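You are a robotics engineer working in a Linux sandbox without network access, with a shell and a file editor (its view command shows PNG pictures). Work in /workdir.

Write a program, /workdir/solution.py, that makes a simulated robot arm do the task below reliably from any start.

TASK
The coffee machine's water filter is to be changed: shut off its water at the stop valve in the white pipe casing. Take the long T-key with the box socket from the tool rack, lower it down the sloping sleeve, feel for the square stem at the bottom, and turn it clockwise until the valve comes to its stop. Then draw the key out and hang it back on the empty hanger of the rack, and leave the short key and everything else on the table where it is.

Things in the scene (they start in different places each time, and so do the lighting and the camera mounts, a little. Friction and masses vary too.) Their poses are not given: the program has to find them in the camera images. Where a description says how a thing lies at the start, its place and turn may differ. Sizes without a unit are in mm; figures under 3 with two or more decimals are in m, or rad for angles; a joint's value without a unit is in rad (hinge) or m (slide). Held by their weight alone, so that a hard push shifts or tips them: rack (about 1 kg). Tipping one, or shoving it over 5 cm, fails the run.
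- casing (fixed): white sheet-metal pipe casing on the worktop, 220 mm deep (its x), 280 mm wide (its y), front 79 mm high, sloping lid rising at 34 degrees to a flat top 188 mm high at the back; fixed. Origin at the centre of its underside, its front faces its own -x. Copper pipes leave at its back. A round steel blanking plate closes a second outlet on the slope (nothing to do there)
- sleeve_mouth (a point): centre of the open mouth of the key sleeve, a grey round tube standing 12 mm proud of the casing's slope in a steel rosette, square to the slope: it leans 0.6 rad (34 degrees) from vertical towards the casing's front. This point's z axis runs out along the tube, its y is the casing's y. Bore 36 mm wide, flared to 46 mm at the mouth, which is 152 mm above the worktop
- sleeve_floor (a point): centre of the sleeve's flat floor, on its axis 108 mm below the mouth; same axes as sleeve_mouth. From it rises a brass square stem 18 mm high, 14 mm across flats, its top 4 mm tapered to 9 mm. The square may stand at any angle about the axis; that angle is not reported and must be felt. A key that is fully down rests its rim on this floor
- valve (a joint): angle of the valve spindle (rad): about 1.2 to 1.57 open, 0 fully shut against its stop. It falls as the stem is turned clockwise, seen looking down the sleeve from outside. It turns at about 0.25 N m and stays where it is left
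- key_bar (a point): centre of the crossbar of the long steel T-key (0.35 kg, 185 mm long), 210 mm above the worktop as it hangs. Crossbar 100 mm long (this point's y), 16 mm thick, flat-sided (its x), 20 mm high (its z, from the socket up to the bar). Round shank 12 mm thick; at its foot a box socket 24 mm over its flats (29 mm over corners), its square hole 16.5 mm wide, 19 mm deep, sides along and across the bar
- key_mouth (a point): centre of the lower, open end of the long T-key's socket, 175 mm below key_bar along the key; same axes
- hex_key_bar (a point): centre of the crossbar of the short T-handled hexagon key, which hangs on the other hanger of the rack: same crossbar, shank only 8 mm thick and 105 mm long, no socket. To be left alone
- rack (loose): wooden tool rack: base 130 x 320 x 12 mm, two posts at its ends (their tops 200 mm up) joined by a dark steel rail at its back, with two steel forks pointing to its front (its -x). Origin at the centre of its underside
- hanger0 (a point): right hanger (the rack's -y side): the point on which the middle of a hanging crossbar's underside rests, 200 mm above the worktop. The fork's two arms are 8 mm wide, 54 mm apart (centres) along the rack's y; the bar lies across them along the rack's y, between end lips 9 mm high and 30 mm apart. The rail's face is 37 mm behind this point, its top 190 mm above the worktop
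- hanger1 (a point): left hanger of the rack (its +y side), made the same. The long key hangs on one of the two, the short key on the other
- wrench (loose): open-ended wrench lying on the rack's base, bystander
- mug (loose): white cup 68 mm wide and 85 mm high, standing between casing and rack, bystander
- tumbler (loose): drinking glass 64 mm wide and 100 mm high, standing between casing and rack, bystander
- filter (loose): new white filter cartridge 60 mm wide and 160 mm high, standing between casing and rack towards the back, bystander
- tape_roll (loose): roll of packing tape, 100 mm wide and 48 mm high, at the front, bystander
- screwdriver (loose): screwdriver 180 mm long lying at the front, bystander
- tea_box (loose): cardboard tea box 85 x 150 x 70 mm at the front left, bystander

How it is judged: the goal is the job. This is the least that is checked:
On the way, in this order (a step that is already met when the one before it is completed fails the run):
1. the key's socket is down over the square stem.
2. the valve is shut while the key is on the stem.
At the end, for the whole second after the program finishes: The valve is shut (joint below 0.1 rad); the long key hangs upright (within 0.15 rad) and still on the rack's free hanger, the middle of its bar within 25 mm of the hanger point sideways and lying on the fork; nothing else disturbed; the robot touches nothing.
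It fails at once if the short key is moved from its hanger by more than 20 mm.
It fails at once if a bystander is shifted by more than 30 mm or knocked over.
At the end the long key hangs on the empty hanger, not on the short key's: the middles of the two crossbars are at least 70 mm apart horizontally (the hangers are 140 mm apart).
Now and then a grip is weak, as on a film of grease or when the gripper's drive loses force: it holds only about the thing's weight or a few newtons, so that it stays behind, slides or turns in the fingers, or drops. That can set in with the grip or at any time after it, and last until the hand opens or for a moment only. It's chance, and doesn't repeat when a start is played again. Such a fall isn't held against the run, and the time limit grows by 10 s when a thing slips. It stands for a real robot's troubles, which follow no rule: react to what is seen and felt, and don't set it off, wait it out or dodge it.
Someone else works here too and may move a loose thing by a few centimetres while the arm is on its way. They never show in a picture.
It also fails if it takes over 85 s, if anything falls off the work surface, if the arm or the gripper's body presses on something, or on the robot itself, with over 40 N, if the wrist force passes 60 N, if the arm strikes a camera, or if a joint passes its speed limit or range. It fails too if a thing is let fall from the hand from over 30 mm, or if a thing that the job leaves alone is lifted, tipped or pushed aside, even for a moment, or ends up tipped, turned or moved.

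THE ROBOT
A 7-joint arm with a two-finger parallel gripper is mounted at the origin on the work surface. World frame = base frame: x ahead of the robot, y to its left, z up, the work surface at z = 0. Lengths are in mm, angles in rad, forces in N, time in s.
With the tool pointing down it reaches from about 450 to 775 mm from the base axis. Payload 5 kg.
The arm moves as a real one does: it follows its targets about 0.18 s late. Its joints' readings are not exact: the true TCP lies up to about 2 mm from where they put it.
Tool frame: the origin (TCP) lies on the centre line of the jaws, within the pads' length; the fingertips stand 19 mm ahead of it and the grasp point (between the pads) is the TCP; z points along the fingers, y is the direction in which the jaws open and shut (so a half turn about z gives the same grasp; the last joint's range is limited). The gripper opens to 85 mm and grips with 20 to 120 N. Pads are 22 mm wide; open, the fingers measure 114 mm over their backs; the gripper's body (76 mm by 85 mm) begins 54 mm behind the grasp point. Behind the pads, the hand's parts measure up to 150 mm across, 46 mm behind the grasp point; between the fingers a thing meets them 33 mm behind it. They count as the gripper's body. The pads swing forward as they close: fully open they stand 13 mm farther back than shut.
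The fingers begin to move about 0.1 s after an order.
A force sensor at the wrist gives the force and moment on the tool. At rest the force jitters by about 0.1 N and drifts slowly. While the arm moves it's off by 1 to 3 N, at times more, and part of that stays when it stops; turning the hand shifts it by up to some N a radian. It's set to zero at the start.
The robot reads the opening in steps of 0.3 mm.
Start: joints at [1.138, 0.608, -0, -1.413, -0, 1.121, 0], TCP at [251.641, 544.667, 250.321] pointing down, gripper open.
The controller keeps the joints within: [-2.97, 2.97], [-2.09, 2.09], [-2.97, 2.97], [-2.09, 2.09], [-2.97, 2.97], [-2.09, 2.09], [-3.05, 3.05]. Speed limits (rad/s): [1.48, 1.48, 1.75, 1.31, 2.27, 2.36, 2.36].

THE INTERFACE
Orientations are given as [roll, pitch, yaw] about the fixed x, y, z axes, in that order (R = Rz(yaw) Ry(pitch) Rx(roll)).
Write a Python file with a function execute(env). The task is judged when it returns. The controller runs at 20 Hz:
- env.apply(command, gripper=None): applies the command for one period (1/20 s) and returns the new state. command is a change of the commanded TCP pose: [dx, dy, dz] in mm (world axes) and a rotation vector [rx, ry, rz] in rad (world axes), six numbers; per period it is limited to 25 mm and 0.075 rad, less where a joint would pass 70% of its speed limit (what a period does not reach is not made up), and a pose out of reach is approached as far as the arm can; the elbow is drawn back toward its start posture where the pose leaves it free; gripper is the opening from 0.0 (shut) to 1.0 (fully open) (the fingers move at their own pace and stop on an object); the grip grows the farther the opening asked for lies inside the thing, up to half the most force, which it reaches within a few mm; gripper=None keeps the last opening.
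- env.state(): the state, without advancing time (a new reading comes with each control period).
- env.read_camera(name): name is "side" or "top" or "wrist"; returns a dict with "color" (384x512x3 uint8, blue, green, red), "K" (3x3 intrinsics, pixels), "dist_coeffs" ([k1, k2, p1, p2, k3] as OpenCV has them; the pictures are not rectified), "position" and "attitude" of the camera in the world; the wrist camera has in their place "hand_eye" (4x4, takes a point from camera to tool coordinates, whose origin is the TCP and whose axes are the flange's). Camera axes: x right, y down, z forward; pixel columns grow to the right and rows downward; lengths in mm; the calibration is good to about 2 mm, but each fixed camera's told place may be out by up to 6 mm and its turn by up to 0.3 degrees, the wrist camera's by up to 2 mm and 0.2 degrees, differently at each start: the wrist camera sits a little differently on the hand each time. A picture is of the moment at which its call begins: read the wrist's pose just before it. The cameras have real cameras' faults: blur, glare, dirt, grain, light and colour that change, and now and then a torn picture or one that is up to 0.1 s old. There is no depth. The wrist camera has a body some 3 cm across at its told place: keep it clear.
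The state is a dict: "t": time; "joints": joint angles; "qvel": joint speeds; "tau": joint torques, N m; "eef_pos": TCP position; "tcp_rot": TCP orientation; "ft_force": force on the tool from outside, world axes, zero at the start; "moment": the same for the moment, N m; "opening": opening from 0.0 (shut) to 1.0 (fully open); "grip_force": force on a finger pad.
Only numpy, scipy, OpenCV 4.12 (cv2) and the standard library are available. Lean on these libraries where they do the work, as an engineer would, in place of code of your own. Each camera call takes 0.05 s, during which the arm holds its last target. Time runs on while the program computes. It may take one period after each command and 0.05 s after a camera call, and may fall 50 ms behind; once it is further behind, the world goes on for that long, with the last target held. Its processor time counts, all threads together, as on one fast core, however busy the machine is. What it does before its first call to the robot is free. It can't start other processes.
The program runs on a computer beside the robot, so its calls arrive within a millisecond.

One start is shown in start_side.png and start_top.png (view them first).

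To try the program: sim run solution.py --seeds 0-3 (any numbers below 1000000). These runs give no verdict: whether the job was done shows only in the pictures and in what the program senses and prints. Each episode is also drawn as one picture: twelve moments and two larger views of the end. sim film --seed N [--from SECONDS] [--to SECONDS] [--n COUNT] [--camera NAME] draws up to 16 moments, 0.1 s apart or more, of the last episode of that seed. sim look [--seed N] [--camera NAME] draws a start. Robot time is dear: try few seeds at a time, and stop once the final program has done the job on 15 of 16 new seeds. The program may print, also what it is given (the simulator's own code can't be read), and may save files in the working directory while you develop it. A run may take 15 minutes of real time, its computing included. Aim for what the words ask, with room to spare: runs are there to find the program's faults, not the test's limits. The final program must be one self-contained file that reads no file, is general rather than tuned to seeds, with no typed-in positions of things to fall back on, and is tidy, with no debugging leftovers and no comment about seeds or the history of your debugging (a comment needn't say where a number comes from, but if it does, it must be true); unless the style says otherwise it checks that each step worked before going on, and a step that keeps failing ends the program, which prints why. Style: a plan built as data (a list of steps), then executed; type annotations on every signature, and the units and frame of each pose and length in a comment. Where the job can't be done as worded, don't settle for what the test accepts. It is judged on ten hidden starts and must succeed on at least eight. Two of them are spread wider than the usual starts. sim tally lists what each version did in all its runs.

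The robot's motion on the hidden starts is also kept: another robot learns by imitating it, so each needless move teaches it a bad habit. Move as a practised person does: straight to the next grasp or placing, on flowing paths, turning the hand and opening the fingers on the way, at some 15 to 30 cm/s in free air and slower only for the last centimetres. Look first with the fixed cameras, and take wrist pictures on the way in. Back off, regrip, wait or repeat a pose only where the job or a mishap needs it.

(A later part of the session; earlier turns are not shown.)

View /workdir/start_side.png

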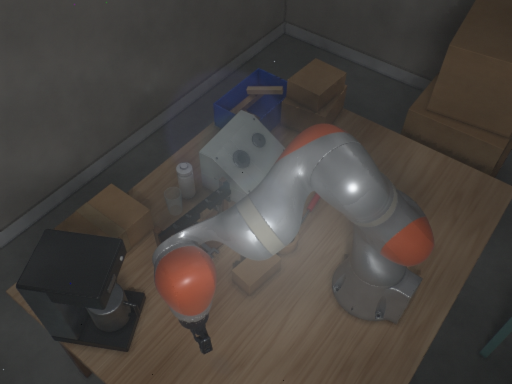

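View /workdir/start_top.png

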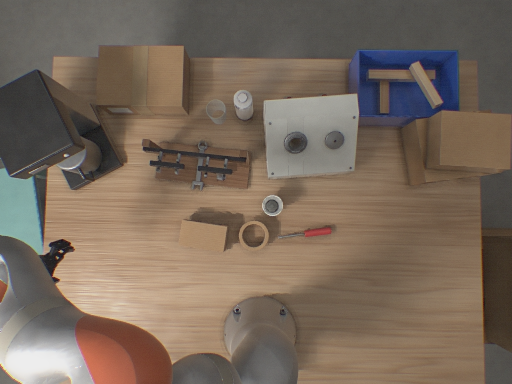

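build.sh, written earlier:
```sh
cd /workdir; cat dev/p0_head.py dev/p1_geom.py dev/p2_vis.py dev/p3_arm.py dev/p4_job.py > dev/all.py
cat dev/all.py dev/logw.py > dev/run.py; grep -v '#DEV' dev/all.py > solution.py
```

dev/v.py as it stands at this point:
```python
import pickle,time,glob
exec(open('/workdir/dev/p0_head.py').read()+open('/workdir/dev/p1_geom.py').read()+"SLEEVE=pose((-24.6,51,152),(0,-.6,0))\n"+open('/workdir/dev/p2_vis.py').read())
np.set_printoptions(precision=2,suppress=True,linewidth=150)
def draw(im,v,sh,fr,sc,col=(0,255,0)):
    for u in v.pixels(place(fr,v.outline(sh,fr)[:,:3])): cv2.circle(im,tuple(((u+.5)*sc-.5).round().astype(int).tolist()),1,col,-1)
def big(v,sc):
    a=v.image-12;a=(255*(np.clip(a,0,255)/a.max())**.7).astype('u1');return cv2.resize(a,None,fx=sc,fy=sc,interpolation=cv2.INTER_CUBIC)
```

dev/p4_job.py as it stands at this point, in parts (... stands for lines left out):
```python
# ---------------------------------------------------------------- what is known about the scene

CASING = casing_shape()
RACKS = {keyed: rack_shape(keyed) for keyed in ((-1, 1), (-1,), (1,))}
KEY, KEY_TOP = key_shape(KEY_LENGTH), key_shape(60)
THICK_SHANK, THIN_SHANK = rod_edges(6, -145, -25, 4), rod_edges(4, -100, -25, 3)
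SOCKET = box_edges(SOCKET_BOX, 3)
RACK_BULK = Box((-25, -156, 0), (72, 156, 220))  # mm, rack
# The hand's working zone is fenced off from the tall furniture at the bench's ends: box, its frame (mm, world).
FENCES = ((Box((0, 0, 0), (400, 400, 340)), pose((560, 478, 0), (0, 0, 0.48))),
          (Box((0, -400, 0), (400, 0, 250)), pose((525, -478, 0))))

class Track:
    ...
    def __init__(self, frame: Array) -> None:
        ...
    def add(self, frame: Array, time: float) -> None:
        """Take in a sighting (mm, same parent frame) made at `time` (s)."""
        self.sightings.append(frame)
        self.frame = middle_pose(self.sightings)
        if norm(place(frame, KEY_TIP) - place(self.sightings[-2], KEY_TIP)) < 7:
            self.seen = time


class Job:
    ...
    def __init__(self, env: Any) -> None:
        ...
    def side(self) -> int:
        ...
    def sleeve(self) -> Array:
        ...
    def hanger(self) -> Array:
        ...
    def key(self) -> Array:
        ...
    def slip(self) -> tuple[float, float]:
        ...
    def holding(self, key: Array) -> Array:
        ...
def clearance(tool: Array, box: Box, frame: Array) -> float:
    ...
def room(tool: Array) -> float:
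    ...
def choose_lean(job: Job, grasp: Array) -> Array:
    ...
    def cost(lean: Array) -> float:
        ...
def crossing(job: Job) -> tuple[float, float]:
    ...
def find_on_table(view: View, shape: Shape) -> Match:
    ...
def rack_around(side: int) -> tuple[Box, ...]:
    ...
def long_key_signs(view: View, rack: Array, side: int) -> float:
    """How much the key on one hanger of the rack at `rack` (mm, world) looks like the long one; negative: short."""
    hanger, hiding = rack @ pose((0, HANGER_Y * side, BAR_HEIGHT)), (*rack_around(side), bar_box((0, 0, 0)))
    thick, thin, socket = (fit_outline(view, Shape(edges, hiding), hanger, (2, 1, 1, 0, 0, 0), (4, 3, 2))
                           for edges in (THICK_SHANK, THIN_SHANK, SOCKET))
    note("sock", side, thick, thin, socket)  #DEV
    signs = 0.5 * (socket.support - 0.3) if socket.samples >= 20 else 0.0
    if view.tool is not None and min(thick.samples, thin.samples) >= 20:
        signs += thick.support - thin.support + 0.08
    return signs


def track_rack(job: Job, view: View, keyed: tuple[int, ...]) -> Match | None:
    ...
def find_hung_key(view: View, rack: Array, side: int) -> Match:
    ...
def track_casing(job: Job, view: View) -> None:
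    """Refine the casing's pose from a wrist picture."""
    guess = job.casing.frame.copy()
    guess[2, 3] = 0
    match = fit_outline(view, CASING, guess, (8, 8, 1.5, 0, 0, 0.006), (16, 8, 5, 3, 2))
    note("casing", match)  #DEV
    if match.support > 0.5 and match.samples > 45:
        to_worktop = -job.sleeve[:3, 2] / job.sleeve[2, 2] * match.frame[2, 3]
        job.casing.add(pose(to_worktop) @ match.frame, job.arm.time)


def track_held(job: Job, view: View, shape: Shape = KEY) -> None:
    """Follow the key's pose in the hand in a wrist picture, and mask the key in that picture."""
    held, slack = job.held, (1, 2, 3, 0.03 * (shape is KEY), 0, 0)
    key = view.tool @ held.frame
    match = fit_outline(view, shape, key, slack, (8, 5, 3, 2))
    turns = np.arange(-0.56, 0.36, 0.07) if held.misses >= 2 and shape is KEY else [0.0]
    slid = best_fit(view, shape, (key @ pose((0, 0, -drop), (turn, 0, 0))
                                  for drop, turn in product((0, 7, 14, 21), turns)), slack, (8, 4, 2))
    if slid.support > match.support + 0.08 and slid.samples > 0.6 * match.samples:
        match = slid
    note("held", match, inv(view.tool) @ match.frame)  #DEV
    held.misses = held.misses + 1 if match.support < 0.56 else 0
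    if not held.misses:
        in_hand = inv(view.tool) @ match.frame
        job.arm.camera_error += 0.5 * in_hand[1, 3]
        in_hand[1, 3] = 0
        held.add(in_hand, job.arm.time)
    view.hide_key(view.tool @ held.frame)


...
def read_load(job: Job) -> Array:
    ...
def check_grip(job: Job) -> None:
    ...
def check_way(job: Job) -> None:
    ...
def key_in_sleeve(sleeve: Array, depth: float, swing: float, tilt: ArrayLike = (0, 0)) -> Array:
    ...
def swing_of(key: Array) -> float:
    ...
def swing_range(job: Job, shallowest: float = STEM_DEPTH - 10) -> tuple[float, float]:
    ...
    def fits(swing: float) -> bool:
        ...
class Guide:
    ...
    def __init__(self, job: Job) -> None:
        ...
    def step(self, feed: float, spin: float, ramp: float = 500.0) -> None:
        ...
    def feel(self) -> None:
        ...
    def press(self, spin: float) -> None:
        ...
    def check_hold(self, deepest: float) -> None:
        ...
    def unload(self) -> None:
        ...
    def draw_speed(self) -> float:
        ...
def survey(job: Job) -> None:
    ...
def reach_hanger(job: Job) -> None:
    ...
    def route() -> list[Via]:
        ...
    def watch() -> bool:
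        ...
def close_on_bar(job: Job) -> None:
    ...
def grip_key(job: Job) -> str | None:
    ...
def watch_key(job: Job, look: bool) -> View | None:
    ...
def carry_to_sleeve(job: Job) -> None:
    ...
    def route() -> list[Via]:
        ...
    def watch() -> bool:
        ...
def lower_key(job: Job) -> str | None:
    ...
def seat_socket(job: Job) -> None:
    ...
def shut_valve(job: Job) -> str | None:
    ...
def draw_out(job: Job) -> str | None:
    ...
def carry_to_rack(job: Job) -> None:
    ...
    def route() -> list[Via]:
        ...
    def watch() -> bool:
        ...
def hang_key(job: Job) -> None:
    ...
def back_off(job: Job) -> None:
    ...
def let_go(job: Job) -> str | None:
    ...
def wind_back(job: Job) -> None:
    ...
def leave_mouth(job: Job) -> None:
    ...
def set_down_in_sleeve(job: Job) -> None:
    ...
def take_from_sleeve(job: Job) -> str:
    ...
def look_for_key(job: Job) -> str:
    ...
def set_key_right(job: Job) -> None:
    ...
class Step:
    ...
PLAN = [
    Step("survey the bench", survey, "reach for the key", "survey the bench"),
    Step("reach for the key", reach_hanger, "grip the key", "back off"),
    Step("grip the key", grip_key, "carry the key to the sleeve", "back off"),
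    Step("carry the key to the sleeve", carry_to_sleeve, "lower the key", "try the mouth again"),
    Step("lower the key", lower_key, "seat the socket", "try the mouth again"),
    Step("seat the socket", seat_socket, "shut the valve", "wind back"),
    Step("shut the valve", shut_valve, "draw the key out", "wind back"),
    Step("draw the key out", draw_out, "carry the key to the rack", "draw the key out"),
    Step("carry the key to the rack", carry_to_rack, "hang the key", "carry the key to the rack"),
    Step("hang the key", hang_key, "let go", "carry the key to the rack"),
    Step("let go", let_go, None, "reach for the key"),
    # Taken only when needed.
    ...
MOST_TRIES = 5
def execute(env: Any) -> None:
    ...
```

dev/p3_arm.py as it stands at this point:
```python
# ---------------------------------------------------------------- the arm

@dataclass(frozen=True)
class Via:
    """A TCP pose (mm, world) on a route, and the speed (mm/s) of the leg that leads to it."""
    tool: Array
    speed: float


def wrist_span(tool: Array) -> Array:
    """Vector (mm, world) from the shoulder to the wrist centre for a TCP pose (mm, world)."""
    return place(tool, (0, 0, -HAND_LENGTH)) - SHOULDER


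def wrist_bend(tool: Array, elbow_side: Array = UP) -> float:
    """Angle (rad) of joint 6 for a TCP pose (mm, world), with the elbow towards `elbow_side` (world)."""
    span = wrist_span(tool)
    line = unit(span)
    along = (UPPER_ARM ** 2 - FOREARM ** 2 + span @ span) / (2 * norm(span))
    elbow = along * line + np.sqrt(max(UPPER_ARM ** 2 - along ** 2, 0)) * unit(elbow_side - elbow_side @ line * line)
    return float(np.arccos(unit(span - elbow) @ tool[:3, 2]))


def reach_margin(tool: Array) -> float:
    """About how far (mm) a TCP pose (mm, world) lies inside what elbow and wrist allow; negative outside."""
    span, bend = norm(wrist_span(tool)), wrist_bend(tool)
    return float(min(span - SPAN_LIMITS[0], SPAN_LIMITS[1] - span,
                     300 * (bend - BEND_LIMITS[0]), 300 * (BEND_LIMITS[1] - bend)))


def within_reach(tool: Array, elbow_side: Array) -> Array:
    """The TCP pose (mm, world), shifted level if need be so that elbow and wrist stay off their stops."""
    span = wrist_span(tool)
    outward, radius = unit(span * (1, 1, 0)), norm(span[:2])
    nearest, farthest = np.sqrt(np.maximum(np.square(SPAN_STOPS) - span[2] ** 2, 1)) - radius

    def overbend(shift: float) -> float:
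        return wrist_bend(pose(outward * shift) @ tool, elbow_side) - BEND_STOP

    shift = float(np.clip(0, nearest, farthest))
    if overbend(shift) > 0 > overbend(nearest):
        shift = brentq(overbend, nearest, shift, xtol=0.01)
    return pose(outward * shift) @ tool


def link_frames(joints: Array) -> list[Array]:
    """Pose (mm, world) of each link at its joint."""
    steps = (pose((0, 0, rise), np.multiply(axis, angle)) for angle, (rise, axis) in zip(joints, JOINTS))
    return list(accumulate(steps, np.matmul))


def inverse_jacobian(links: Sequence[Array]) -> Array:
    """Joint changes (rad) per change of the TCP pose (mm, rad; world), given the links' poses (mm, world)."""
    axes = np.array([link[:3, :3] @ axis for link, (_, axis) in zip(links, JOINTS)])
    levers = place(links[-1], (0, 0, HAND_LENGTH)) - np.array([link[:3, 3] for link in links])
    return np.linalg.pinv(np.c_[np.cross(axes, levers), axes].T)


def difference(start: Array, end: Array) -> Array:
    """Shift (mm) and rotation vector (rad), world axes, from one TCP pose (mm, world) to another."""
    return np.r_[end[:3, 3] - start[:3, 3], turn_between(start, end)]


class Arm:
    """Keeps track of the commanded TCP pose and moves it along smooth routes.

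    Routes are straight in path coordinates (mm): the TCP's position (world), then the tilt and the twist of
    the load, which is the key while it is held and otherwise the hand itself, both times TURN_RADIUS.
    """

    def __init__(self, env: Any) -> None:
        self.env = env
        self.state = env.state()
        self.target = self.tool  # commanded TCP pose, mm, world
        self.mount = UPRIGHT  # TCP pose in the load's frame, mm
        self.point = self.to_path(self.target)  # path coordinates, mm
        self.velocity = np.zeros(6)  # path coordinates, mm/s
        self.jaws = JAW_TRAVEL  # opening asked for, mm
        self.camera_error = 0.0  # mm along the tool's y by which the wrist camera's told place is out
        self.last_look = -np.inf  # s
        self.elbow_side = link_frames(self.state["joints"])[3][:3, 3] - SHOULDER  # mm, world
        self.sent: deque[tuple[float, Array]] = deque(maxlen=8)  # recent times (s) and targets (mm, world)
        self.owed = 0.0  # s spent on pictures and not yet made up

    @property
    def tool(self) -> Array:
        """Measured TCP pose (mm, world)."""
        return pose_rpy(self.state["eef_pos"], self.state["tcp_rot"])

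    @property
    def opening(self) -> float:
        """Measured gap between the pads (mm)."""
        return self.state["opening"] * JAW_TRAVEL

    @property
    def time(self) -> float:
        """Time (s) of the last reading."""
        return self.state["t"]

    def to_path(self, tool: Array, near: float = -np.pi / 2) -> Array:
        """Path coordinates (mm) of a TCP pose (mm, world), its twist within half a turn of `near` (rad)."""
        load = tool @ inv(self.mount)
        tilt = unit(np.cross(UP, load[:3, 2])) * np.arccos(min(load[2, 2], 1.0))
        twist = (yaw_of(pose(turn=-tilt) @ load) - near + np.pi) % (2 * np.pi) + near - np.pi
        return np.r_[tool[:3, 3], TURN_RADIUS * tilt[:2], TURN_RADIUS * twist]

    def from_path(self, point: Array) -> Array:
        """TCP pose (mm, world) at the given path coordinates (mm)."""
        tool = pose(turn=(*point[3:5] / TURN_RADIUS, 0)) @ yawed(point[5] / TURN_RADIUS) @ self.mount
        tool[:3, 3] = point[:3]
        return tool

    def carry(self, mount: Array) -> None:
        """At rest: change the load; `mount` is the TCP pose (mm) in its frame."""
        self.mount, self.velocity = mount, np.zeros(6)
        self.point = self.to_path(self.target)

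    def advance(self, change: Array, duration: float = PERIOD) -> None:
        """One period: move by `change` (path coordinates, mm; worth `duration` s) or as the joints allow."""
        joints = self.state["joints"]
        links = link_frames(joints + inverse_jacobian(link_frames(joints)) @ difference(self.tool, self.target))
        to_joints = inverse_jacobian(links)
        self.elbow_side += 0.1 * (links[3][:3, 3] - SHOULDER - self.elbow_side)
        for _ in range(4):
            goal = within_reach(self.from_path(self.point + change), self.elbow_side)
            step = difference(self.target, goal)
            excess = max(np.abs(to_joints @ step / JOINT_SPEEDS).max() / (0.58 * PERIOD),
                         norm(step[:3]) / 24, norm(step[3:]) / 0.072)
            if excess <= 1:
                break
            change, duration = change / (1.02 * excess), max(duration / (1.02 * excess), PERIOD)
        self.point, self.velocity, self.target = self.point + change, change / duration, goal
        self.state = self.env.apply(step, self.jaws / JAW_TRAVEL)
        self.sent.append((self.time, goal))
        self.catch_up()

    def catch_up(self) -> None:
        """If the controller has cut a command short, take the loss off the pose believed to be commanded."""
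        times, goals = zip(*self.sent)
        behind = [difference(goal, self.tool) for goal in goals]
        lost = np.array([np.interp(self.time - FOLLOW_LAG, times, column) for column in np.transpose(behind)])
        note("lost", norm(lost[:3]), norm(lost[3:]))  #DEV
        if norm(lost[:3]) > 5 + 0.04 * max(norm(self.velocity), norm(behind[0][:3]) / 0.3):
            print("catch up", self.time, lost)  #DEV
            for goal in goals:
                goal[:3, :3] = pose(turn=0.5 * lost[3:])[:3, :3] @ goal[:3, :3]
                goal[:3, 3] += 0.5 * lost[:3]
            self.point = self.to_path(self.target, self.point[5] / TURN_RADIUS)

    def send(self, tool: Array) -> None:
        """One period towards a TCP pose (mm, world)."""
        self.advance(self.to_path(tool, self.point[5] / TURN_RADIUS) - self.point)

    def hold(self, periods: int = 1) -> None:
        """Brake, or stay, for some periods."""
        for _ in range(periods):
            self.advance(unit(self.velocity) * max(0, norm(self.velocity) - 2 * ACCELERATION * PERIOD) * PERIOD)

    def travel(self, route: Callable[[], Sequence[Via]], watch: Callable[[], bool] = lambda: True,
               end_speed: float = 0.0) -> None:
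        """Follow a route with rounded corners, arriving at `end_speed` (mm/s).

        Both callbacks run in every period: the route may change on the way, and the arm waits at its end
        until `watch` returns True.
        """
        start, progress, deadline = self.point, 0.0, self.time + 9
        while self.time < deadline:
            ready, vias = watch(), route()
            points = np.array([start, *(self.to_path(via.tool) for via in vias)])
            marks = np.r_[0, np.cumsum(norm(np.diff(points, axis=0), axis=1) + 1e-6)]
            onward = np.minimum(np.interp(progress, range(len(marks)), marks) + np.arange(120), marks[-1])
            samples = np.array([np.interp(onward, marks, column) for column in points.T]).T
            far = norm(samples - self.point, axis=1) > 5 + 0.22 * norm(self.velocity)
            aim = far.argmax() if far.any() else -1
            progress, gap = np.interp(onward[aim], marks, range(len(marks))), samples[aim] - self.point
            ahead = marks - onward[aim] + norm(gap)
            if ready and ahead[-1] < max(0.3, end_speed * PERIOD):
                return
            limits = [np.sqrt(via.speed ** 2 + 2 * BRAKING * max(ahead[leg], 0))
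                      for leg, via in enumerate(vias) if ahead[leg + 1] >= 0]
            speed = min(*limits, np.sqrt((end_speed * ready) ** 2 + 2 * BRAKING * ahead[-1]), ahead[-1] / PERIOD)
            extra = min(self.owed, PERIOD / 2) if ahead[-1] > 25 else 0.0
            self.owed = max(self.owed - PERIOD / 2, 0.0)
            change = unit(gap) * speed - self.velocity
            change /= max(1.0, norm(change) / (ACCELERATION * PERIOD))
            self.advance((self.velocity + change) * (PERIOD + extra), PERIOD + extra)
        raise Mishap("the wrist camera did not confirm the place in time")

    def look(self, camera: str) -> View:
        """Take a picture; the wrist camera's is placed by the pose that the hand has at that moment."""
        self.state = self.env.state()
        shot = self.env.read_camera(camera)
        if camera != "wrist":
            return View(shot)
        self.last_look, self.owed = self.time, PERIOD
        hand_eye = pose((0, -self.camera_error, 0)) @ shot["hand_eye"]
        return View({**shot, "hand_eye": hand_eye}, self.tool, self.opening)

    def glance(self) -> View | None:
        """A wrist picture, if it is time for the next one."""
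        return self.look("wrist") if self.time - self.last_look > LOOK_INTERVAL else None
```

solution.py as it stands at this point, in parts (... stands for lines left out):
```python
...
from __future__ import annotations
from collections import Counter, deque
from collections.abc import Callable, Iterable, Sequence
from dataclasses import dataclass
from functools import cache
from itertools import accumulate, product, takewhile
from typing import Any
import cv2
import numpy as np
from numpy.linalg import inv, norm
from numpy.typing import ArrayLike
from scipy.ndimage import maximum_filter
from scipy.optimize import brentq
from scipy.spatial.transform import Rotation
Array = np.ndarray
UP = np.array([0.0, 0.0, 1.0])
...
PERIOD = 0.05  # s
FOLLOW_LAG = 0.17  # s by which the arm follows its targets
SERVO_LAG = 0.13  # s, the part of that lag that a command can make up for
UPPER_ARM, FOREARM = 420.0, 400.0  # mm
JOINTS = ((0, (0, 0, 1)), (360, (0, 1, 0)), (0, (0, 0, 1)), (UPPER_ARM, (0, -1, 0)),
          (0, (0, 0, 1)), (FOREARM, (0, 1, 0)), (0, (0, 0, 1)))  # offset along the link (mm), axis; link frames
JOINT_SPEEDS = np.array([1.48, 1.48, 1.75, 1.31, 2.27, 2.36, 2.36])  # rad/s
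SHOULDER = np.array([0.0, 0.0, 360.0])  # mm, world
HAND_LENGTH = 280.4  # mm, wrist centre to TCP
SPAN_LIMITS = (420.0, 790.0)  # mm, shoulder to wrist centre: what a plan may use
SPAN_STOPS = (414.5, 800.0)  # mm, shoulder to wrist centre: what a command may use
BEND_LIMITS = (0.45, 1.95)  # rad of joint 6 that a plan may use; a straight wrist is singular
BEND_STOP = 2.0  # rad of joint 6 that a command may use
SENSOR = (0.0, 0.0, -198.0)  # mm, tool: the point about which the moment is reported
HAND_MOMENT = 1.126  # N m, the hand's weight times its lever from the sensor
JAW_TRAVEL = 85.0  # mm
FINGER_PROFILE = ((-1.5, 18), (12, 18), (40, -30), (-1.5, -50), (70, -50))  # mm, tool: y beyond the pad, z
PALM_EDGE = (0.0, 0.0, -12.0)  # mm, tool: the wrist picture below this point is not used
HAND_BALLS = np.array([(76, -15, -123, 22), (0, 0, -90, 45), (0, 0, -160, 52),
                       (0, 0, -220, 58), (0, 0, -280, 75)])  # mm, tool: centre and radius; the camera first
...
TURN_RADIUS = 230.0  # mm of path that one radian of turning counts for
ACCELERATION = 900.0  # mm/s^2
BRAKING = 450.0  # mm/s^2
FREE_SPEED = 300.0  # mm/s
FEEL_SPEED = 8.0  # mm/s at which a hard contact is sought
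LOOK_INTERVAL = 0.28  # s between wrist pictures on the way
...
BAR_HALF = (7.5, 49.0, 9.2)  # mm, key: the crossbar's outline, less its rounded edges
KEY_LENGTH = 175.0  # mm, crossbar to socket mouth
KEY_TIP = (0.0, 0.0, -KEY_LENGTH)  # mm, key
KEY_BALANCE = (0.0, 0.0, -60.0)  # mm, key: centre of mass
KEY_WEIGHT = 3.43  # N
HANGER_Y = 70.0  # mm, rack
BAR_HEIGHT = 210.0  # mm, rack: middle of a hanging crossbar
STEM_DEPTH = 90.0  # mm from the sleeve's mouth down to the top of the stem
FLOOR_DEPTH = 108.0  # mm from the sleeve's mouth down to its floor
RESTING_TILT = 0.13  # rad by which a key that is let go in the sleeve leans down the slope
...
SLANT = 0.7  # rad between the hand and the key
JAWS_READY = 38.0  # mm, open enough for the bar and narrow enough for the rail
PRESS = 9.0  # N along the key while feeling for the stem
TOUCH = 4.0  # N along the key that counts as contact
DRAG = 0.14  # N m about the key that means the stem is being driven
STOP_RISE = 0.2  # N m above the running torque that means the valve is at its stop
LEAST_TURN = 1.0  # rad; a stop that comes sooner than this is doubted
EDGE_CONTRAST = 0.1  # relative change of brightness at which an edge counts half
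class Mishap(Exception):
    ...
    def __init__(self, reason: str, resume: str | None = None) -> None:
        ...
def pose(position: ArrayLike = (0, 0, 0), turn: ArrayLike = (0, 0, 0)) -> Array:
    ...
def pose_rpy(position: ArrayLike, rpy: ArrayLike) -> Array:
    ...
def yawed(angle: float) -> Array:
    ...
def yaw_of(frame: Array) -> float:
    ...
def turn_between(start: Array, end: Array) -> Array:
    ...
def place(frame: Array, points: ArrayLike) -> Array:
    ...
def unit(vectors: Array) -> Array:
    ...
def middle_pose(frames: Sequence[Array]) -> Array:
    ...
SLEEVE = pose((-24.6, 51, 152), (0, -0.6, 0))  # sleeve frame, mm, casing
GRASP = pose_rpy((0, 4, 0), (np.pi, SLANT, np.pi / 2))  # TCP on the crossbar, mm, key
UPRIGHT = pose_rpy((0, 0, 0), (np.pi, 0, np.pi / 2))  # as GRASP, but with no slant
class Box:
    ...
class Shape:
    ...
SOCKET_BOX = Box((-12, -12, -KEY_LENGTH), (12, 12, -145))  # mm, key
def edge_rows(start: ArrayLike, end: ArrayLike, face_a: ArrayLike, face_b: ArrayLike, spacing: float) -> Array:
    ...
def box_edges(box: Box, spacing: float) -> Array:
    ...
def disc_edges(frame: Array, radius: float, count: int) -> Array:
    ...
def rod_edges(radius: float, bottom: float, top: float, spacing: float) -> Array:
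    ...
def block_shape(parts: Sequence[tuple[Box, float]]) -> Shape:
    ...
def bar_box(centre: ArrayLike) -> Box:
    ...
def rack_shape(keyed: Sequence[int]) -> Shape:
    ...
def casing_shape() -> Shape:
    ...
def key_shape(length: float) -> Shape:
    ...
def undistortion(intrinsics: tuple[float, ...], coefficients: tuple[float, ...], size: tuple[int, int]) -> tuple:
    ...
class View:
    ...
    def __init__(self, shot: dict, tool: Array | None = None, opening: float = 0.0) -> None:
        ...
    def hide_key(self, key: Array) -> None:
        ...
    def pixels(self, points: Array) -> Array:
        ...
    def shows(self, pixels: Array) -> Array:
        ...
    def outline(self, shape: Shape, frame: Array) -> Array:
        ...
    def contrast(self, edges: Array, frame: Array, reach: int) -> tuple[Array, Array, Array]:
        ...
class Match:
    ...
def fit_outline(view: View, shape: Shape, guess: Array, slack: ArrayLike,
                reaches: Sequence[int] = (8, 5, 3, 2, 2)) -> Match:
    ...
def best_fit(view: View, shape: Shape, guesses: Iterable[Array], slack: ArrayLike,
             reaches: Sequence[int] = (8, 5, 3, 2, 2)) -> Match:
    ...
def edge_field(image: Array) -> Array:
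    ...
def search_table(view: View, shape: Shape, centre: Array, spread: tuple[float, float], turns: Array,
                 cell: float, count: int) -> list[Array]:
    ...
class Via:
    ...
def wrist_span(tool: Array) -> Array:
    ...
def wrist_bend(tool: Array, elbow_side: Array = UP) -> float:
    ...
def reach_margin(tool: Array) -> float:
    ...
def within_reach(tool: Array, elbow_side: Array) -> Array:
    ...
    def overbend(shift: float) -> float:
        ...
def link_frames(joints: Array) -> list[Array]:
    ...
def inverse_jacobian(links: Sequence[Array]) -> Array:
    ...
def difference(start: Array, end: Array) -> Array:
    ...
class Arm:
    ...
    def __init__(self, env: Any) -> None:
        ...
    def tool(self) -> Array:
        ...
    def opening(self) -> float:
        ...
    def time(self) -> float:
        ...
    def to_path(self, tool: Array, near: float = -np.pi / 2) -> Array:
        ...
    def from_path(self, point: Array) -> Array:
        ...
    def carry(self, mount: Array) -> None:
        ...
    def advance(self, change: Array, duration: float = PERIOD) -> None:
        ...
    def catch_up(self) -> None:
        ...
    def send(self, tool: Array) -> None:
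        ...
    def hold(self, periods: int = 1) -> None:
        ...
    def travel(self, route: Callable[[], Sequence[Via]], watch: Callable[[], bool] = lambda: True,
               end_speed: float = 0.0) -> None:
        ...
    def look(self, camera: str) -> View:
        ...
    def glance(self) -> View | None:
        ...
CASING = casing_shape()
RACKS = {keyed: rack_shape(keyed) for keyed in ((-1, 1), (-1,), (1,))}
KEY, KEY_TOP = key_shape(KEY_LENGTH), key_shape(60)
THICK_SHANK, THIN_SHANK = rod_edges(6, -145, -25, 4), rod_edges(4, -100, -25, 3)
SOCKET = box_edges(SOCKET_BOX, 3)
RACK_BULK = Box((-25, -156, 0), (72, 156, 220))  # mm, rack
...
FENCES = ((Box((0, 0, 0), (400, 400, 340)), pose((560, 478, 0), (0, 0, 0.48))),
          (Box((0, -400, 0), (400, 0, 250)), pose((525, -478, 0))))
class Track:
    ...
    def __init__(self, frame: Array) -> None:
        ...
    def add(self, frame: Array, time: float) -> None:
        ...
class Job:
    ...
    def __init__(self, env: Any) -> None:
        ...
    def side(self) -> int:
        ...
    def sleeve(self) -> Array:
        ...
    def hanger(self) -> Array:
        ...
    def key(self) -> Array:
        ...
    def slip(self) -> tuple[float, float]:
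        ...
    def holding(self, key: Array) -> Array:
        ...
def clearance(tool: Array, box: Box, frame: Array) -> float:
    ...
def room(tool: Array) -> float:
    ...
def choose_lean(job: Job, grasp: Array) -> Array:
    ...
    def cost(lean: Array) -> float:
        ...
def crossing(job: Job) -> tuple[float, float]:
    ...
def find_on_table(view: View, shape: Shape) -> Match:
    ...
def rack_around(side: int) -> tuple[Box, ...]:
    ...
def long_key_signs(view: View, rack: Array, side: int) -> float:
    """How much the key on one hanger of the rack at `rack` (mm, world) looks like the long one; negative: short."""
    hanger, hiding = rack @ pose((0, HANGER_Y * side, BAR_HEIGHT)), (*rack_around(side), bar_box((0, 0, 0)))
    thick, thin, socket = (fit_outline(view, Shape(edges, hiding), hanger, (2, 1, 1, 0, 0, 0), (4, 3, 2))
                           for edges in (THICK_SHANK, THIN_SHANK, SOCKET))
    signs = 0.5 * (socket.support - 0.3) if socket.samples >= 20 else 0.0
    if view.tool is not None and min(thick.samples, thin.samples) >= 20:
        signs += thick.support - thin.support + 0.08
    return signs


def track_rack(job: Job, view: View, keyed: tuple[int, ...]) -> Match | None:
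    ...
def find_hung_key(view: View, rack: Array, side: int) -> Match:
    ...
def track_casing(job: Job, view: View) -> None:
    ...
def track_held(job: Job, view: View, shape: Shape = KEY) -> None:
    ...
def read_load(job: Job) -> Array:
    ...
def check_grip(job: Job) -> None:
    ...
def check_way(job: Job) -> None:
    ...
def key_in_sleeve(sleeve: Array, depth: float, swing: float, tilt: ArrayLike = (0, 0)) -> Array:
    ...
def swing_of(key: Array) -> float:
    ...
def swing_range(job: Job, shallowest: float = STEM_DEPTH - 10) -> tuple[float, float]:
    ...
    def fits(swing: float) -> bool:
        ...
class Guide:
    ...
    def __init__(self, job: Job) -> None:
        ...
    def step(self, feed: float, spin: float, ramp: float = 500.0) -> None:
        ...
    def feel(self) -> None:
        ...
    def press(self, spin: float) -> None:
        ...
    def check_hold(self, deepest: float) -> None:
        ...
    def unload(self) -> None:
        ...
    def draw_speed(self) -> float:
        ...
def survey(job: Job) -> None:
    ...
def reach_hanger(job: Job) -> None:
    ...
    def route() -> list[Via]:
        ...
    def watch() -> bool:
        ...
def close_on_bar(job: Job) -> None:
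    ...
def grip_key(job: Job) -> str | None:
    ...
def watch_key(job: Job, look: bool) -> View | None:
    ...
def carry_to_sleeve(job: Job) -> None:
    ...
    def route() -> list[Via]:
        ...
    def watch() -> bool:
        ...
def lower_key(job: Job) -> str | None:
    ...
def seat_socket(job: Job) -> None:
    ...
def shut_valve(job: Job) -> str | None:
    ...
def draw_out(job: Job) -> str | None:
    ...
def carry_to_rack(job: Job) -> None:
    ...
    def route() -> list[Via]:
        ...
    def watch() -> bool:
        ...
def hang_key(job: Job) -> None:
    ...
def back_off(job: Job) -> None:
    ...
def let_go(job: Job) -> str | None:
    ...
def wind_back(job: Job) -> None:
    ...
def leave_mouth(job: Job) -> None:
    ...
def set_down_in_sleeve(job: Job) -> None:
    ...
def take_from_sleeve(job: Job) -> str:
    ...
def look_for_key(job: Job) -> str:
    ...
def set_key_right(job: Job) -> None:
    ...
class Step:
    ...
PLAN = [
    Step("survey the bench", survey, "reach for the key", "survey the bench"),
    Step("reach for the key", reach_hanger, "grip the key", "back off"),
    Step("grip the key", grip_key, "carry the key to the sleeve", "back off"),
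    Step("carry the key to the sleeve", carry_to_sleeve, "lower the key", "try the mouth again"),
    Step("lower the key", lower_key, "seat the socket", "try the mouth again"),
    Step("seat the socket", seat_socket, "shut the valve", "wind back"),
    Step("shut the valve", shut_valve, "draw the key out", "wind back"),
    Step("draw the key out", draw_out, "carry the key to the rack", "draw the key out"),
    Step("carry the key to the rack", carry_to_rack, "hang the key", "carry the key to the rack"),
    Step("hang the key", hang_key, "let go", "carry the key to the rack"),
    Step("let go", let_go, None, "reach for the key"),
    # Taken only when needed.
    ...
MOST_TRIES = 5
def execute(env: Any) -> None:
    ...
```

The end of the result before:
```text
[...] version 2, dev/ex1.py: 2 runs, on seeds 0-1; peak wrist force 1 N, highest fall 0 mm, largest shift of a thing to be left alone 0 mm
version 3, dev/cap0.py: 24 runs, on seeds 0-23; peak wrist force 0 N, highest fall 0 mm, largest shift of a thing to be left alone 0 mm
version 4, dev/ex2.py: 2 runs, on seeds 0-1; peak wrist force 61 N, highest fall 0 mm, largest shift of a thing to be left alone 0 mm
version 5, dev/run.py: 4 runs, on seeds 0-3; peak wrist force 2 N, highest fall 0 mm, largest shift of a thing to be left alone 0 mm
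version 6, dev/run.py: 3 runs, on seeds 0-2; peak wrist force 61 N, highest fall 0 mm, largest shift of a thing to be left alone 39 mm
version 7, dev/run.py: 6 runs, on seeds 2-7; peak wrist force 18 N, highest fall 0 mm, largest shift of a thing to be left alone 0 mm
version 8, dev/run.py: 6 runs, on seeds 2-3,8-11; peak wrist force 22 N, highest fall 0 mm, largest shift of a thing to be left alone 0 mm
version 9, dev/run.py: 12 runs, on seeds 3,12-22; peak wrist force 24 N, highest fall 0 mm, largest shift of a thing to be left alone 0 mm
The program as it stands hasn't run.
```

```bash
cd /workdir; python3 - <<'E'
import pickle,numpy as np
for t in('281_12897','66_13098'):
    L,P,N=pickle.load(open(f'data/run_{t}.pkl','rb'));print([(round(n[1],1),n[3]) for n in N if n[0]=='step']);print([(round(s['t'],2),round(s['grip_force']),round(s['opening']*85,1)) for _,_,s in L if 0<s['grip_force']<55])
E
for t in 203_13048 66_13098 -10_13027 333_13048; do echo == $t; python3 dev/show.py $t | grep -E 'held|step' | sed 's/ 0.000 |.*//; s/ -0.000 |.*//' | paste - - ; done; python3 dev/show.py -64_13017 5 11 | cut -c1-120
```

```text
[(0, 'survey the bench'), (0, 'reach for the key'), (3.1, 'grip the key'), (3.5, 'carry the key to the sleeve'), (6.6, 'lower the key'), (8.5, 'seat the socket'), (13.5, 'shut the valve'), (15.9, 'draw the key out'), (17.4, 'carry the key to the rack'), (20.6, 'hang the key'), (21.2, 'let go')]
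[(3.5, 1, 17.4), (4.35, 27, 15.5)]
[(0, 'survey the bench'), (0, 'reach for the key'), (2.7, 'grip the key'), (3.1, 'carry the key to the sleeve'), (6.6, 'lower the key'), (8.5, 'seat the socket'), (11.7, 'shut the valve'), (14.1, 'draw the key out'), (15.4, 'carry the key to the rack'), (19.0, 'hang the key'), (19.6, 'let go')]
[(3.03, 1, 17.4), (9.13, 38, 15.3), (9.18, 31, 15.5), (9.23, 29, 15.5)]
== 203_13048
 0.00 p-1 step survey the bench 	 0.00 p0 step reach for the key 
 4.40 p10 step grip the key 	 4.80 p10 step carry the key to the sleeve 
 5.20 p11 held r-1.0 0.46/117 [-1.1 -0.5 -0.2]	 5.50 p12 held r-0.2 0.49/117 [-1.3 -0.7  0.7]
 5.80 p13 held r-0.7 0.54/117 [-1.2 -0.7  0.4]	 6.10 p14 held r-0.7 0.57/117 [-1.3 -0.8  0.4]
 6.40 p15 held r-0.8 0.61/116 [-0.7 -0.9  0.3]	 6.70 p16 held r-1.0 0.68/116 [-0.2 -0.9  0.3]
 7.00 p17 held r-1.0 0.61/116 [-0.1 -1.   0.3]	 7.30 p18 held r-1.0 0.65/116 [-0.1 -1.   0.1]
 7.60 p19 held r-1.0 0.69/116 [ 0.  -0.9  0. ]	 7.90 p20 held r-0.7 0.69/116 [ 0.1 -0.9  0.1]
 8.20 p21 held r-0.7 0.70/116 [-0.2 -0.7  0.1]	 8.50 p22 held r-0.7 0.75/116 [-0.2 -0.8 -0. ]
 8.80 p23 held r-2.7 0.55/116 [-0.  -1.2  0.4]	 9.10 p24 held r-0.9 0.73/116 [-1.3 -0.8 -0.1]
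 9.40 p25 held r-3.4 0.63/117 [-0.8 -0.3 -1.8]	 9.60 p25 step lower the key 
11.40 p25 step seat the socket 	16.20 p25 step shut the valve 
18.50 p25 step draw the key out 	19.10 p26 held r-0.9 0.70/27 [-0.  -0.3 -2.4]
19.40 p27 held r-0.9 0.77/29 [-0.3 -0.4 -2.5]	19.70 p28 held r-0.9 0.68/29 [ 0.  -0.3 -2.4]
19.90 p28 step carry the key to the rack 	20.00 p29 held r-3.2 0.57/119 [ 0.1 -0.5 -2. ]
20.30 p30 held r-1.4 0.53/120 [ 0.  -0.4 -2.3]	20.60 p31 held r-3.4 0.63/120 [ 0.1 -0.6 -1.9]
20.90 p32 held r-4.0 0.75/119 [-0.  -0.7 -2. ]	21.20 p33 held r-3.8 0.55/118 [ 0.  -0.8 -1.4]
21.50 p34 held r-4.4 0.59/118 [ 0.  -0.5 -2.3]	21.80 p35 held r-3.4 0.69/119 [-0.  -0.9 -2. ]
22.10 p36 held r-3.5 0.72/119 [-0.1 -0.8 -2. ]	22.40 p37 held r-3.3 0.67/118 [-0.  -0.9 -2.1]
22.70 p38 held r-4.0 0.64/118 [-0.2 -0.7 -1.8]	23.00 p39 held r-8.3 0.58/134 [  0.3  -2.1 -14.1]
23.30 p40 held r-5.1 0.52/119 [ 0.2 -0.7 -2.6]	23.60 p40 step hang the key 
24.15 p40 step let go 	
== 66_13098
 0.00 p-1 step survey the bench 	 0.00 p0 step reach for the key 
 2.68 p7 step grip the key 	 3.08 p7 step carry the key to the sleeve 
 3.48 p8 held r-0.5 0.64/117 [-0.7 -0.5  0.1]	 3.78 p9 held r0.2 0.60/117 [-0.9 -0.6  1. ]
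 4.08 p10 held r0.8 0.73/116 [-0.6 -0.8  0.9]	 4.38 p11 held r-0.0 0.73/116 [-0.1 -0.6  0.4]
 4.68 p12 held r-0.1 0.78/116 [ 0.1 -0.6  0.3]	 4.98 p13 held r0.1 0.77/116 [-0.1 -0.7  0.5]
 5.28 p14 held r0.1 0.81/116 [ 0.  -0.7  0.5]	 5.58 p15 held r-0.1 0.76/116 [-0.  -0.8  0.4]
 5.88 p16 held r0.1 0.81/116 [-0.  -0.9  0.7]	 6.18 p17 held r0.7 0.74/116 [-0.2 -0.8  1.1]
 6.48 p18 held r0.9 0.74/116 [-0.1 -1.   1. ]	 6.63 p18 step lower the key 
 8.53 p18 step seat the socket 	11.73 p18 step shut the valve 
14.08 p18 step draw the key out 	14.63 p19 held r0.7 0.70/26 [-0.5 -0.4 -2.3]
14.93 p20 held r0.7 0.58/33 [-0.3 -0.4 -8.3]	15.23 p21 held r0.7 0.59/29 [-0.1 -0.5 -2.7]
15.43 p21 step carry the key to the rack 	15.53 p22 held r1.0 0.65/119 [-0.1 -0.4 -2.6]
15.83 p23 held r1.8 0.62/119 [-0.1 -0.9 -1.9]	16.13 p24 held r1.3 0.70/119 [-0.1 -0.3 -2. ]
16.43 p25 held r1.9 0.65/119 [-0.  -0.4 -1.6]	16.73 p26 held r1.7 0.77/119 [ 0.  -0.5 -1.6]
17.03 p27 held r1.3 0.76/119 [ 0.  -0.3 -1.8]	17.33 p28 held r1.5 0.74/119 [ 0.1 -0.5 -2.2]
17.63 p29 held r1.0 0.76/118 [ 0.  -0.6 -2.1]	17.93 p30 held r1.2 0.76/118 [-0.  -0.6 -2. ]
18.23 p31 held r2.2 0.54/119 [-0.  -0.4 -2.3]	18.53 p32 held r0.7 0.59/119 [ 0.  -0.6 -2.2]
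19.03 p32 step hang the key 	19.58 p32 step let go 
== -10_13027
 0.00 p-1 step survey the bench 	 0.00 p0 step reach for the key 
 3.99 p6 step grip the key 	 4.39 p6 step carry the key to the sleeve 
 4.79 p7 held r-0.1 0.66/117 [ 0.5 -0.1  0.4]	 5.09 p8 held r0.3 0.69/117 [ 0.1 -0.2  0.7]
 5.39 p9 held r0.7 0.72/117 [ 0.2 -0.4  0.9]	 5.69 p10 held r0.8 0.79/117 [ 0.1 -0.4  0.6]
 5.99 p11 held r0.8 0.63/117 [ 0.2 -0.5  0.7]	 6.29 p12 held r0.3 0.67/117 [ 0.2 -0.6  0.1]
 6.59 p13 held r0.9 0.59/117 [-0.  -0.6  0.7]	 6.89 p14 held r0.3 0.59/117 [-0.2 -0.5  0.2]
 7.19 p15 held r0.2 0.65/117 [-0.  -0.4  0.2]	 7.49 p16 held r0.7 0.75/117 [-0.  -0.7  0.3]
 7.79 p17 held r0.5 0.76/117 [ 0.1 -0.6  0.1]	 7.94 p17 step lower the key 
 9.79 p17 step seat the socket 	13.39 p17 step shut the valve 
16.04 p17 step draw the key out 	16.69 p18 held r0.5 0.53/28 [-0.4 -0.7  0.2]
16.99 p19 held r0.5 0.61/28 [-0.6 -1.   0.5]	17.29 p20 held r0.5 0.66/28 [-0.4 -0.9  0.4]
17.49 p20 step carry the key to the rack 	17.59 p21 held r0.9 0.55/117 [ 0.9 -0.8  0.8]
17.89 p22 held r0.5 0.55/117 [ 1.  -0.4 -0. ]	18.19 p23 held r2.3 0.61/117 [ 0.9 -0.5  0.4]
18.49 p24 held r0.3 0.63/117 [ 0.6 -0.7  0.4]	18.79 p25 held r1.3 0.64/117 [ 0.4 -0.5  0.1]
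19.09 p26 held r-0.4 0.58/117 [ 0.1 -0.9  0.4]	19.39 p27 held r-0.3 0.49/117 [-0.4 -1.1  0.4]
19.69 p28 held r-0.2 0.51/117 [-0.3 -1.4  0.5]	19.99 p29 held r-0.7 0.56/117 [-0.2 -1.3  0. ]
20.29 p30 held r21.2 0.68/88 [-1.  -2.  -5.9]	20.59 p31 held r1.0 0.55/117 [-0.2 -0.9  0.3]
20.89 p32 held r-0.4 0.66/117 [-0.1 -1.1  0.2]	21.34 p32 step hang the key 
21.99 p32 step let go 	
== 333_13048
 0.00 p-1 step survey the bench 	 0.00 p0 step reach for the key 
 4.81 p12 step grip the key 	 5.21 p12 step carry the key to the sleeve 
 5.61 p13 held r-1.0 0.37/117 [ 0.5 -0.   0.9]	 5.91 p14 held r0.2 0.51/117 [-0.1 -0.5  1.1]
 6.21 p15 held r-1.5 0.49/117 [ 0.3 -0.3  1.4]	 6.51 p16 held r-1.4 0.45/117 [-0.  -0.8  1.2]
 6.81 p17 held r-2.2 0.57/117 [ 0.2 -0.6  0.9]	 7.11 p18 held r-1.0 0.51/117 [-0.  -0.5  1. ]
 7.41 p19 held r-0.7 0.56/117 [ 0.2 -0.4  1. ]	 7.71 p20 held r0.5 0.62/117 [ 0.2 -0.2  0.7]
 8.01 p21 held r-0.0 0.75/117 [ 0.1 -0.4  0.9]	 8.31 p22 held r-1.1 0.69/117 [ 0.2 -0.2  1.1]
 8.61 p23 held r-0.7 0.73/117 [ 0.1 -0.3  1.3]	 8.91 p24 held r-0.5 0.65/117 [ 0.  -0.3  1.5]
 9.21 p25 held r-0.5 0.79/116 [-0.1 -0.3  1.6]	 9.51 p26 held r-0.8 0.70/116 [-0.2 -0.1  1.1]
 9.81 p27 held r0.2 0.65/116 [-0.3 -0.4  1.6]	10.11 p28 held r-0.3 0.62/116 [-0.2 -0.2  1.2]
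10.31 p28 step lower the key 	12.16 p28 step seat the socket 
16.01 p28 step shut the valve 	18.46 p28 step draw the key out 
19.06 p29 held r-0.3 0.67/28 [-0.3 -0.4  1. ]	19.36 p30 held r-0.3 0.72/27 [-0.4 -0.6  1. ]
19.66 p31 held r-0.3 0.68/28 [-0.3 -0.6  1. ]	19.86 p31 step carry the key to the rack 
19.96 p32 held r-0.5 0.61/117 [ 0.6 -0.5  1.1]	20.26 p33 held r-1.5 0.67/117 [ 0.2 -0.9  0.9]
20.56 p34 held r0.0 0.66/117 [ 0.  -0.9  1.2]	20.86 p35 held r-0.4 0.62/116 [ 0.2 -0.8  0.7]
21.16 p36 held r-0.1 0.64/117 [-0.1 -1.1  0.5]	21.46 p37 held r-0.8 0.62/117 [-0.  -1.3  0.5]
21.76 p38 held r-1.3 0.55/117 [-0.1 -1.6  0.7]	22.06 p39 held r-1.3 0.51/117 [ 0.2 -1.4  0.9]
22.36 p40 held r-1.1 0.47/117 [ 0.2 -1.3  0.8]	22.67 p41 held r-1.1 0.49/117 [ 0.1 -1.3  0.7]
22.97 p42 held r21.7 0.56/89 [-0.6 -2.1 -5.3]	23.27 p43 held r21.8 0.61/89 [-0.4 -2.2 -5.3]
23.58 p44 held r-1.2 0.46/117 [ 0.3 -1.4  0.4]	23.98 p44 step hang the key 
24.58 p44 step let go 	

 5.33 p7 held r-0.4 0.57/117 [ 0.5 -0.5  0.7] 0.000 | casing 0.00/0 [576.2 267.3 152. ] -0.066 | 
 5.63 p8 held r-0.2 0.55/117 [-0.3 -0.6  0.6] 0.000 | casing 0.00/0 [576.2 267.3 152. ] -0.066 | 
 5.93 p9 held r-0.4 0.63/117 [ 0.  -0.7  0.5] 0.000 | casing 0.00/0 [576.2 267.3 152. ] -0.066 | 
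 6.23 p10 held r-0.3 0.68/117 [ 0.1 -0.7  0.5] 0.000 | casing 0.00/0 [576.2 267.3 152. ] -0.066 | 
 6.53 p11 held r-0.3 0.57/117 [ 0.1 -0.8  0.4] 0.000 | casing 0.00/0 [576.2 267.3 152. ] -0.066 | 
 6.83 p12 held r-0.5 0.58/117 [-0.2 -0.9  0.3] 0.000 | casing 0.00/0 [576.2 267.3 152. ] -0.066 | 
 7.13 p13 held r-0.1 0.56/117 [ 0.5 -0.8  0.4] 0.000 | casing 0.00/0 [576.2 267.3 152. ] -0.066 | 
 7.43 p14 held r-0.4 0.63/117 [-0.2 -0.7 -0. ] 0.000 | casing 0.00/0 [576.2 267.3 152. ] -0.066 | 
 7.73 p15 held r0.9 0.69/117 [ 0.2 -1.   0.1] 0.000 | casing 0.00/0 [576.2 267.3 152. ] -0.066 | 
 8.03 p16 held r1.3 0.63/117 [ 0.  -1.   0.1] 0.000 | casing 0.48/19 [581.6 275.6 152. ] -0.066 | 
 8.33 p17 held r1.3 0.57/117 [-0.2 -1.1 -0. ] 0.000 | casing 0.69/35 [580.9 273.4 151.9] -0.066 | 
 8.63 p18 held r0.2 0.58/117 [-0.2 -1.1 -0.4] 0.000 | casing 0.60/49 [580.8 280.3 151.7] -0.066 | 
 8.93 p19 held r0.8 0.63/117 [-0.2 -1.3 -0.1] 0.000 | casing 0.68/57 [579.8 271.3 151.9] -0.066 | 
 9.23 p20 held r0.7 0.71/117 [-0.  -1.5 -0.2] 0.000 | casing 0.66/61 [579.8 270.7 152. ] -0.067 | 
 9.53 p21 held r0.8 0.68/117 [ 0.  -1.5 -0.3] 0.000 | casing 0.67/63 [579.9 270.8 151.9] -0.067 | 
 9.68 p21 step lower the key
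```

```bash
cd /workdir; python3 - <<'E'
exec(open('dev/ed.py').read());R=F('p4_job.py');H=F('p0_head.py');A=F('p3_arm.py')
R.between("    turns = np.arange(-0.56","    note(\"held\"",'''    if match.support < 0.65 and fit_outline(view, BAR_END, key, (0, 0, 1, 0, 0, 0), (4, 2)).support < 0.4:
        turns = np.arange(-0.56, 0.36, 0.07) if held.misses and shape is KEY else [0.0]
        slid = best_fit(view, shape, (key @ pose((0, 0, -drop), (turn, 0, 0))
                                      for drop, turn in product((-4, 4, 10, 16, 22), turns)), slack, (8, 4, 2))
        if slid.support > match.support + 0.05 and slid.samples > 0.5 * match.samples:
            match = slid
''')
R("THICK_SHANK, THIN","BAR_END = Shape(edge_rows(np.multiply(BAR_HALF, (-1, 1, -1)), np.multiply(BAR_HALF, (1, 1, -1)),\n                          (0, 1, 0), -UP, 0.8), ())\nTHICK_SHANK, THIN")
R("KEY_TIP)) < 7:","KEY_TIP)) < 9:")
R("match.support > 0.5 and match.samples > 45","match.support > 0.55 and match.samples > 34")
A('''        return self.look("wrist") if self.time - self.last_look > LOOK_INTERVAL else None''','''        interval = LOOK_INTERVAL if norm(self.velocity) > 180 else LOOK_INTERVAL / 2
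        return self.look("wrist") if self.time - self.last_look > interval else None''')
A("if it is time for the next one.","if it is time for the next one; they come more often as the hand slows.")
E
cat > dev/inj.py <<'E'

MODE=%s
_cur={'step':None,'t0':0,'weak':None,'done':False}
_note=note
def note(k,*a):
    _note(k,*a)
    if k=='step':
        _cur['step']=a[0];_cur['t0']=_job.arm.time;print('  [%%.1f %%s]'%%(_job.arm.time,a[0]),end='')
        if MODE[0]=='move' and a[0] in('reach for the key','carry the key to the rack') and a[0] not in _cur:
            _cur[a[0]]=1;_job.rack=Track(_job.rack.frame@pose(MODE[1 if 'reach' in a[0] else 2],(0,0,.1)))
_ji=Job.__init__
def _init(s,env):
    global _job
    _job=s;_ji(s,env)
Job.__init__=_init
_ap=_Log.apply
def _apply(s,c,g=None):
    t=_job.arm.time
    if MODE[0]=='weak':
        _,step,delay,dur,mm=MODE
        if not _cur['done'] and _cur['step']==step and t-_cur['t0']>=delay: _cur['done']=True;_cur['weak']=t
        if _cur['weak'] is not None:
            if g>.25 and t>_cur['weak']+.2 or t>_cur['weak']+dur: _cur['weak']=None
            elif g<.1 and not(t>_cur['weak']+.3 and abs(read_load(_job)[2])>-1 and _cur.get('gone')): g=mm/85
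            if _job.arm.state['grip_force']<.05 and _cur['weak'] and t>_cur['weak']+.5: _cur['n']=_cur.get('n',0)+1;_cur['gone']=_cur['n']>3
    return _ap(s,c,g)
_Log.apply=_apply
E
cat > dev/inj.sh <<'E'
cd /workdir; python3 -c "
import sys
open('dev/inj_$1.py','w').write(open('dev/run.py').read()+open('dev/inj.py').read()%sys.argv[1])" "$2"; sim run dev/inj_$1.py --seeds $3 | grep -v -e printed -e ' run$'
E
sh dev/build.sh; sh dev/inj.sh a "('weak','grip the key',0,99,15.85)" 24;  sh dev/inj.sh b "('weak','shut the valve',.5,99,15.7)" 25; sh dev/inj.sh c "('move',(35,-25,0),(-30,35,0))" 21
```

```text
seed 24: stopped at 0.00 s: the program stopped with an error, or used up its computing time (0.0 s)
  peaks (forces smoothed over 0.04 s; joint_speed as a share of its limit): {'wrist_N': 0.0, 'joint_speed': 0.0}
    Traceback (most recent call last):
      File "/workdir/dev/inj_a.py", line 736
        for edges in (BAR_END = Shape(edge_rows(np.multiply(BAR_HALF, (-1, 1, -1)), np.multiply(BAR_HALF, (1, 1, -1)),
                      ^^^^^^^^^^^^^^^^^^^^^^^^^^^^^^^^^^^^^^^^^^^^^^^^^^^^^^^^^^^^^^^^^^^^^^^^^^^^^^^^^^^^^^^^^^^^^^^^
    SyntaxError: invalid syntax. Maybe you meant '==' or ':=' instead of '='?
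seed 25: stopped at 0.00 s: the program stopped with an error, or used up its computing time (0.0 s)
  peaks (forces smoothed over 0.04 s; joint_speed as a share of its limit): {'wrist_N': 0.0, 'joint_speed': 0.0}
    Traceback (most recent call last):
      File "/workdir/dev/inj_b.py", line 736
        for edges in (BAR_END = Shape(edge_rows(np.multiply(BAR_HALF, (-1, 1, -1)), np.multiply(BAR_HALF, (1, 1, -1)),
                      ^^^^^^^^^^^^^^^^^^^^^^^^^^^^^^^^^^^^^^^^^^^^^^^^^^^^^^^^^^^^^^^^^^^^^^^^^^^^^^^^^^^^^^^^^^^^^^^^
    SyntaxError: invalid syntax. Maybe you meant '==' or ':=' instead of '='?
seed 21: stopped at 0.00 s: the program stopped with an error, or used up its computing time (0.0 s)
  peaks (forces smoothed over 0.04 s; joint_speed as a share of its limit): {'wrist_N': 0.0, 'joint_speed': 0.0}
    Traceback (most recent call last):
      File "/workdir/dev/inj_c.py", line 736
        for edges in (BAR_END = Shape(edge_rows(np.multiply(BAR_HALF, (-1, 1, -1)), np.multiply(BAR_HALF, (1, 1, -1)),
                      ^^^^^^^^^^^^^^^^^^^^^^^^^^^^^^^^^^^^^^^^^^^^^^^^^^^^^^^^^^^^^^^^^^^^^^^^^^^^^^^^^^^^^^^^^^^^^^^^
    SyntaxError: invalid syntax. Maybe you meant '==' or ':=' instead of '='?
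```

```bash
cd /workdir; python3 - <<'E'
exec(open('dev/ed.py').read());R=F('p4_job.py')
R.between("for edges in (BAR_END","THICK_SHANK, THIN_SHANK, SOCKET","for edges in (")
E
echo 'python3 -m py_compile dev/run.py solution.py' >> dev/build.sh
sh dev/build.sh && { sh dev/inj.sh a "('weak','grip the key',0,99,15.85)" 24;  sh dev/inj.sh b "('weak','shut the valve',.5,99,15.7)" 25; sh dev/inj.sh c "('move',(35,-25,0),(-30,35,0))" 21; }
```

```text
seed 24: ran (6.89 s, 0.19 s of it while the program computed)
  peaks (forces smoothed over 0.04 s; joint_speed as a share of its limit): {'wrist_N': 4.17, 'joint_speed': 0.37}
      [0.0 survey the bench]  [0.0 reach for the key]  [4.0 grip the key]  [4.4 carry the key to the sleeve]5.3 s, carry the key to the sleeve: the key slipped out of the fingers. Next: look for the key.
      [5.3 look for the key]5.5 s, look for the key: the key has fallen clear of sleeve and hanger. Next: giving up.
    LOG 360_12923
seed 24 drawn, picture: /workdir/pics/film_65_24.png
seed 25: ran (22.88 s, 0.18 s of it while the program computed)
  peaks (forces smoothed over 0.04 s; joint_speed as a share of its limit): {'wrist_N': 20.48, 'joint_speed': 0.44}
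      [0.0 survey the bench]  [0.0 reach for the key]  [3.2 grip the key]  [3.6 carry the key to the sleeve]  [6.4 lower the key]  [8.3 seat the socket]  [12.4 shut the valve]turned 1.59 -0.76 -1.8 110.4
      [15.1 draw the key out]  [16.6 carry the key to the rack]  [19.6 hang the key]rest 209.69914469873103
      [20.4 let go]end 0.8 155 [0.2 0.1]
    The valve is shut and the key hangs on its hanger.
    LOG 11_13070
seed 25 drawn, picture: /workdir/pics/film_66_25.png
seed 21: ran (24.64 s, 0.19 s of it while the program computed)
  peaks (forces smoothed over 0.04 s; joint_speed as a share of its limit): {'wrist_N': 6.76, 'joint_speed': 0.53}
      [0.0 survey the bench]  [0.0 reach for the key]2.0 s, reach for the key: the long key is on the other hanger. Next: reach for the key.
      [2.0 reach for the key]2.6 s, reach for the key: the long key is on the other hanger. Next: reach for the key.
      [2.6 reach for the key]  [4.3 grip the key]  [4.7 carry the key to the sleeve]  [8.3 lower the key]  [10.1 seat the socket]  [14.1 shut the valve]turned 1.44 0.02 -1.8 107.5
      [16.4 draw the key out]  [17.9 carry the key to the rack]  [21.8 hang the key]rest 213.27345967025937
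      [22.2 let go]end 0.85 138 [ 0.3 -1.3]
    The valve is shut and the key hangs on its hanger.
    LOG 325_12894
seed 21 drawn, picture: /workdir/pics/film_67_21.png
```

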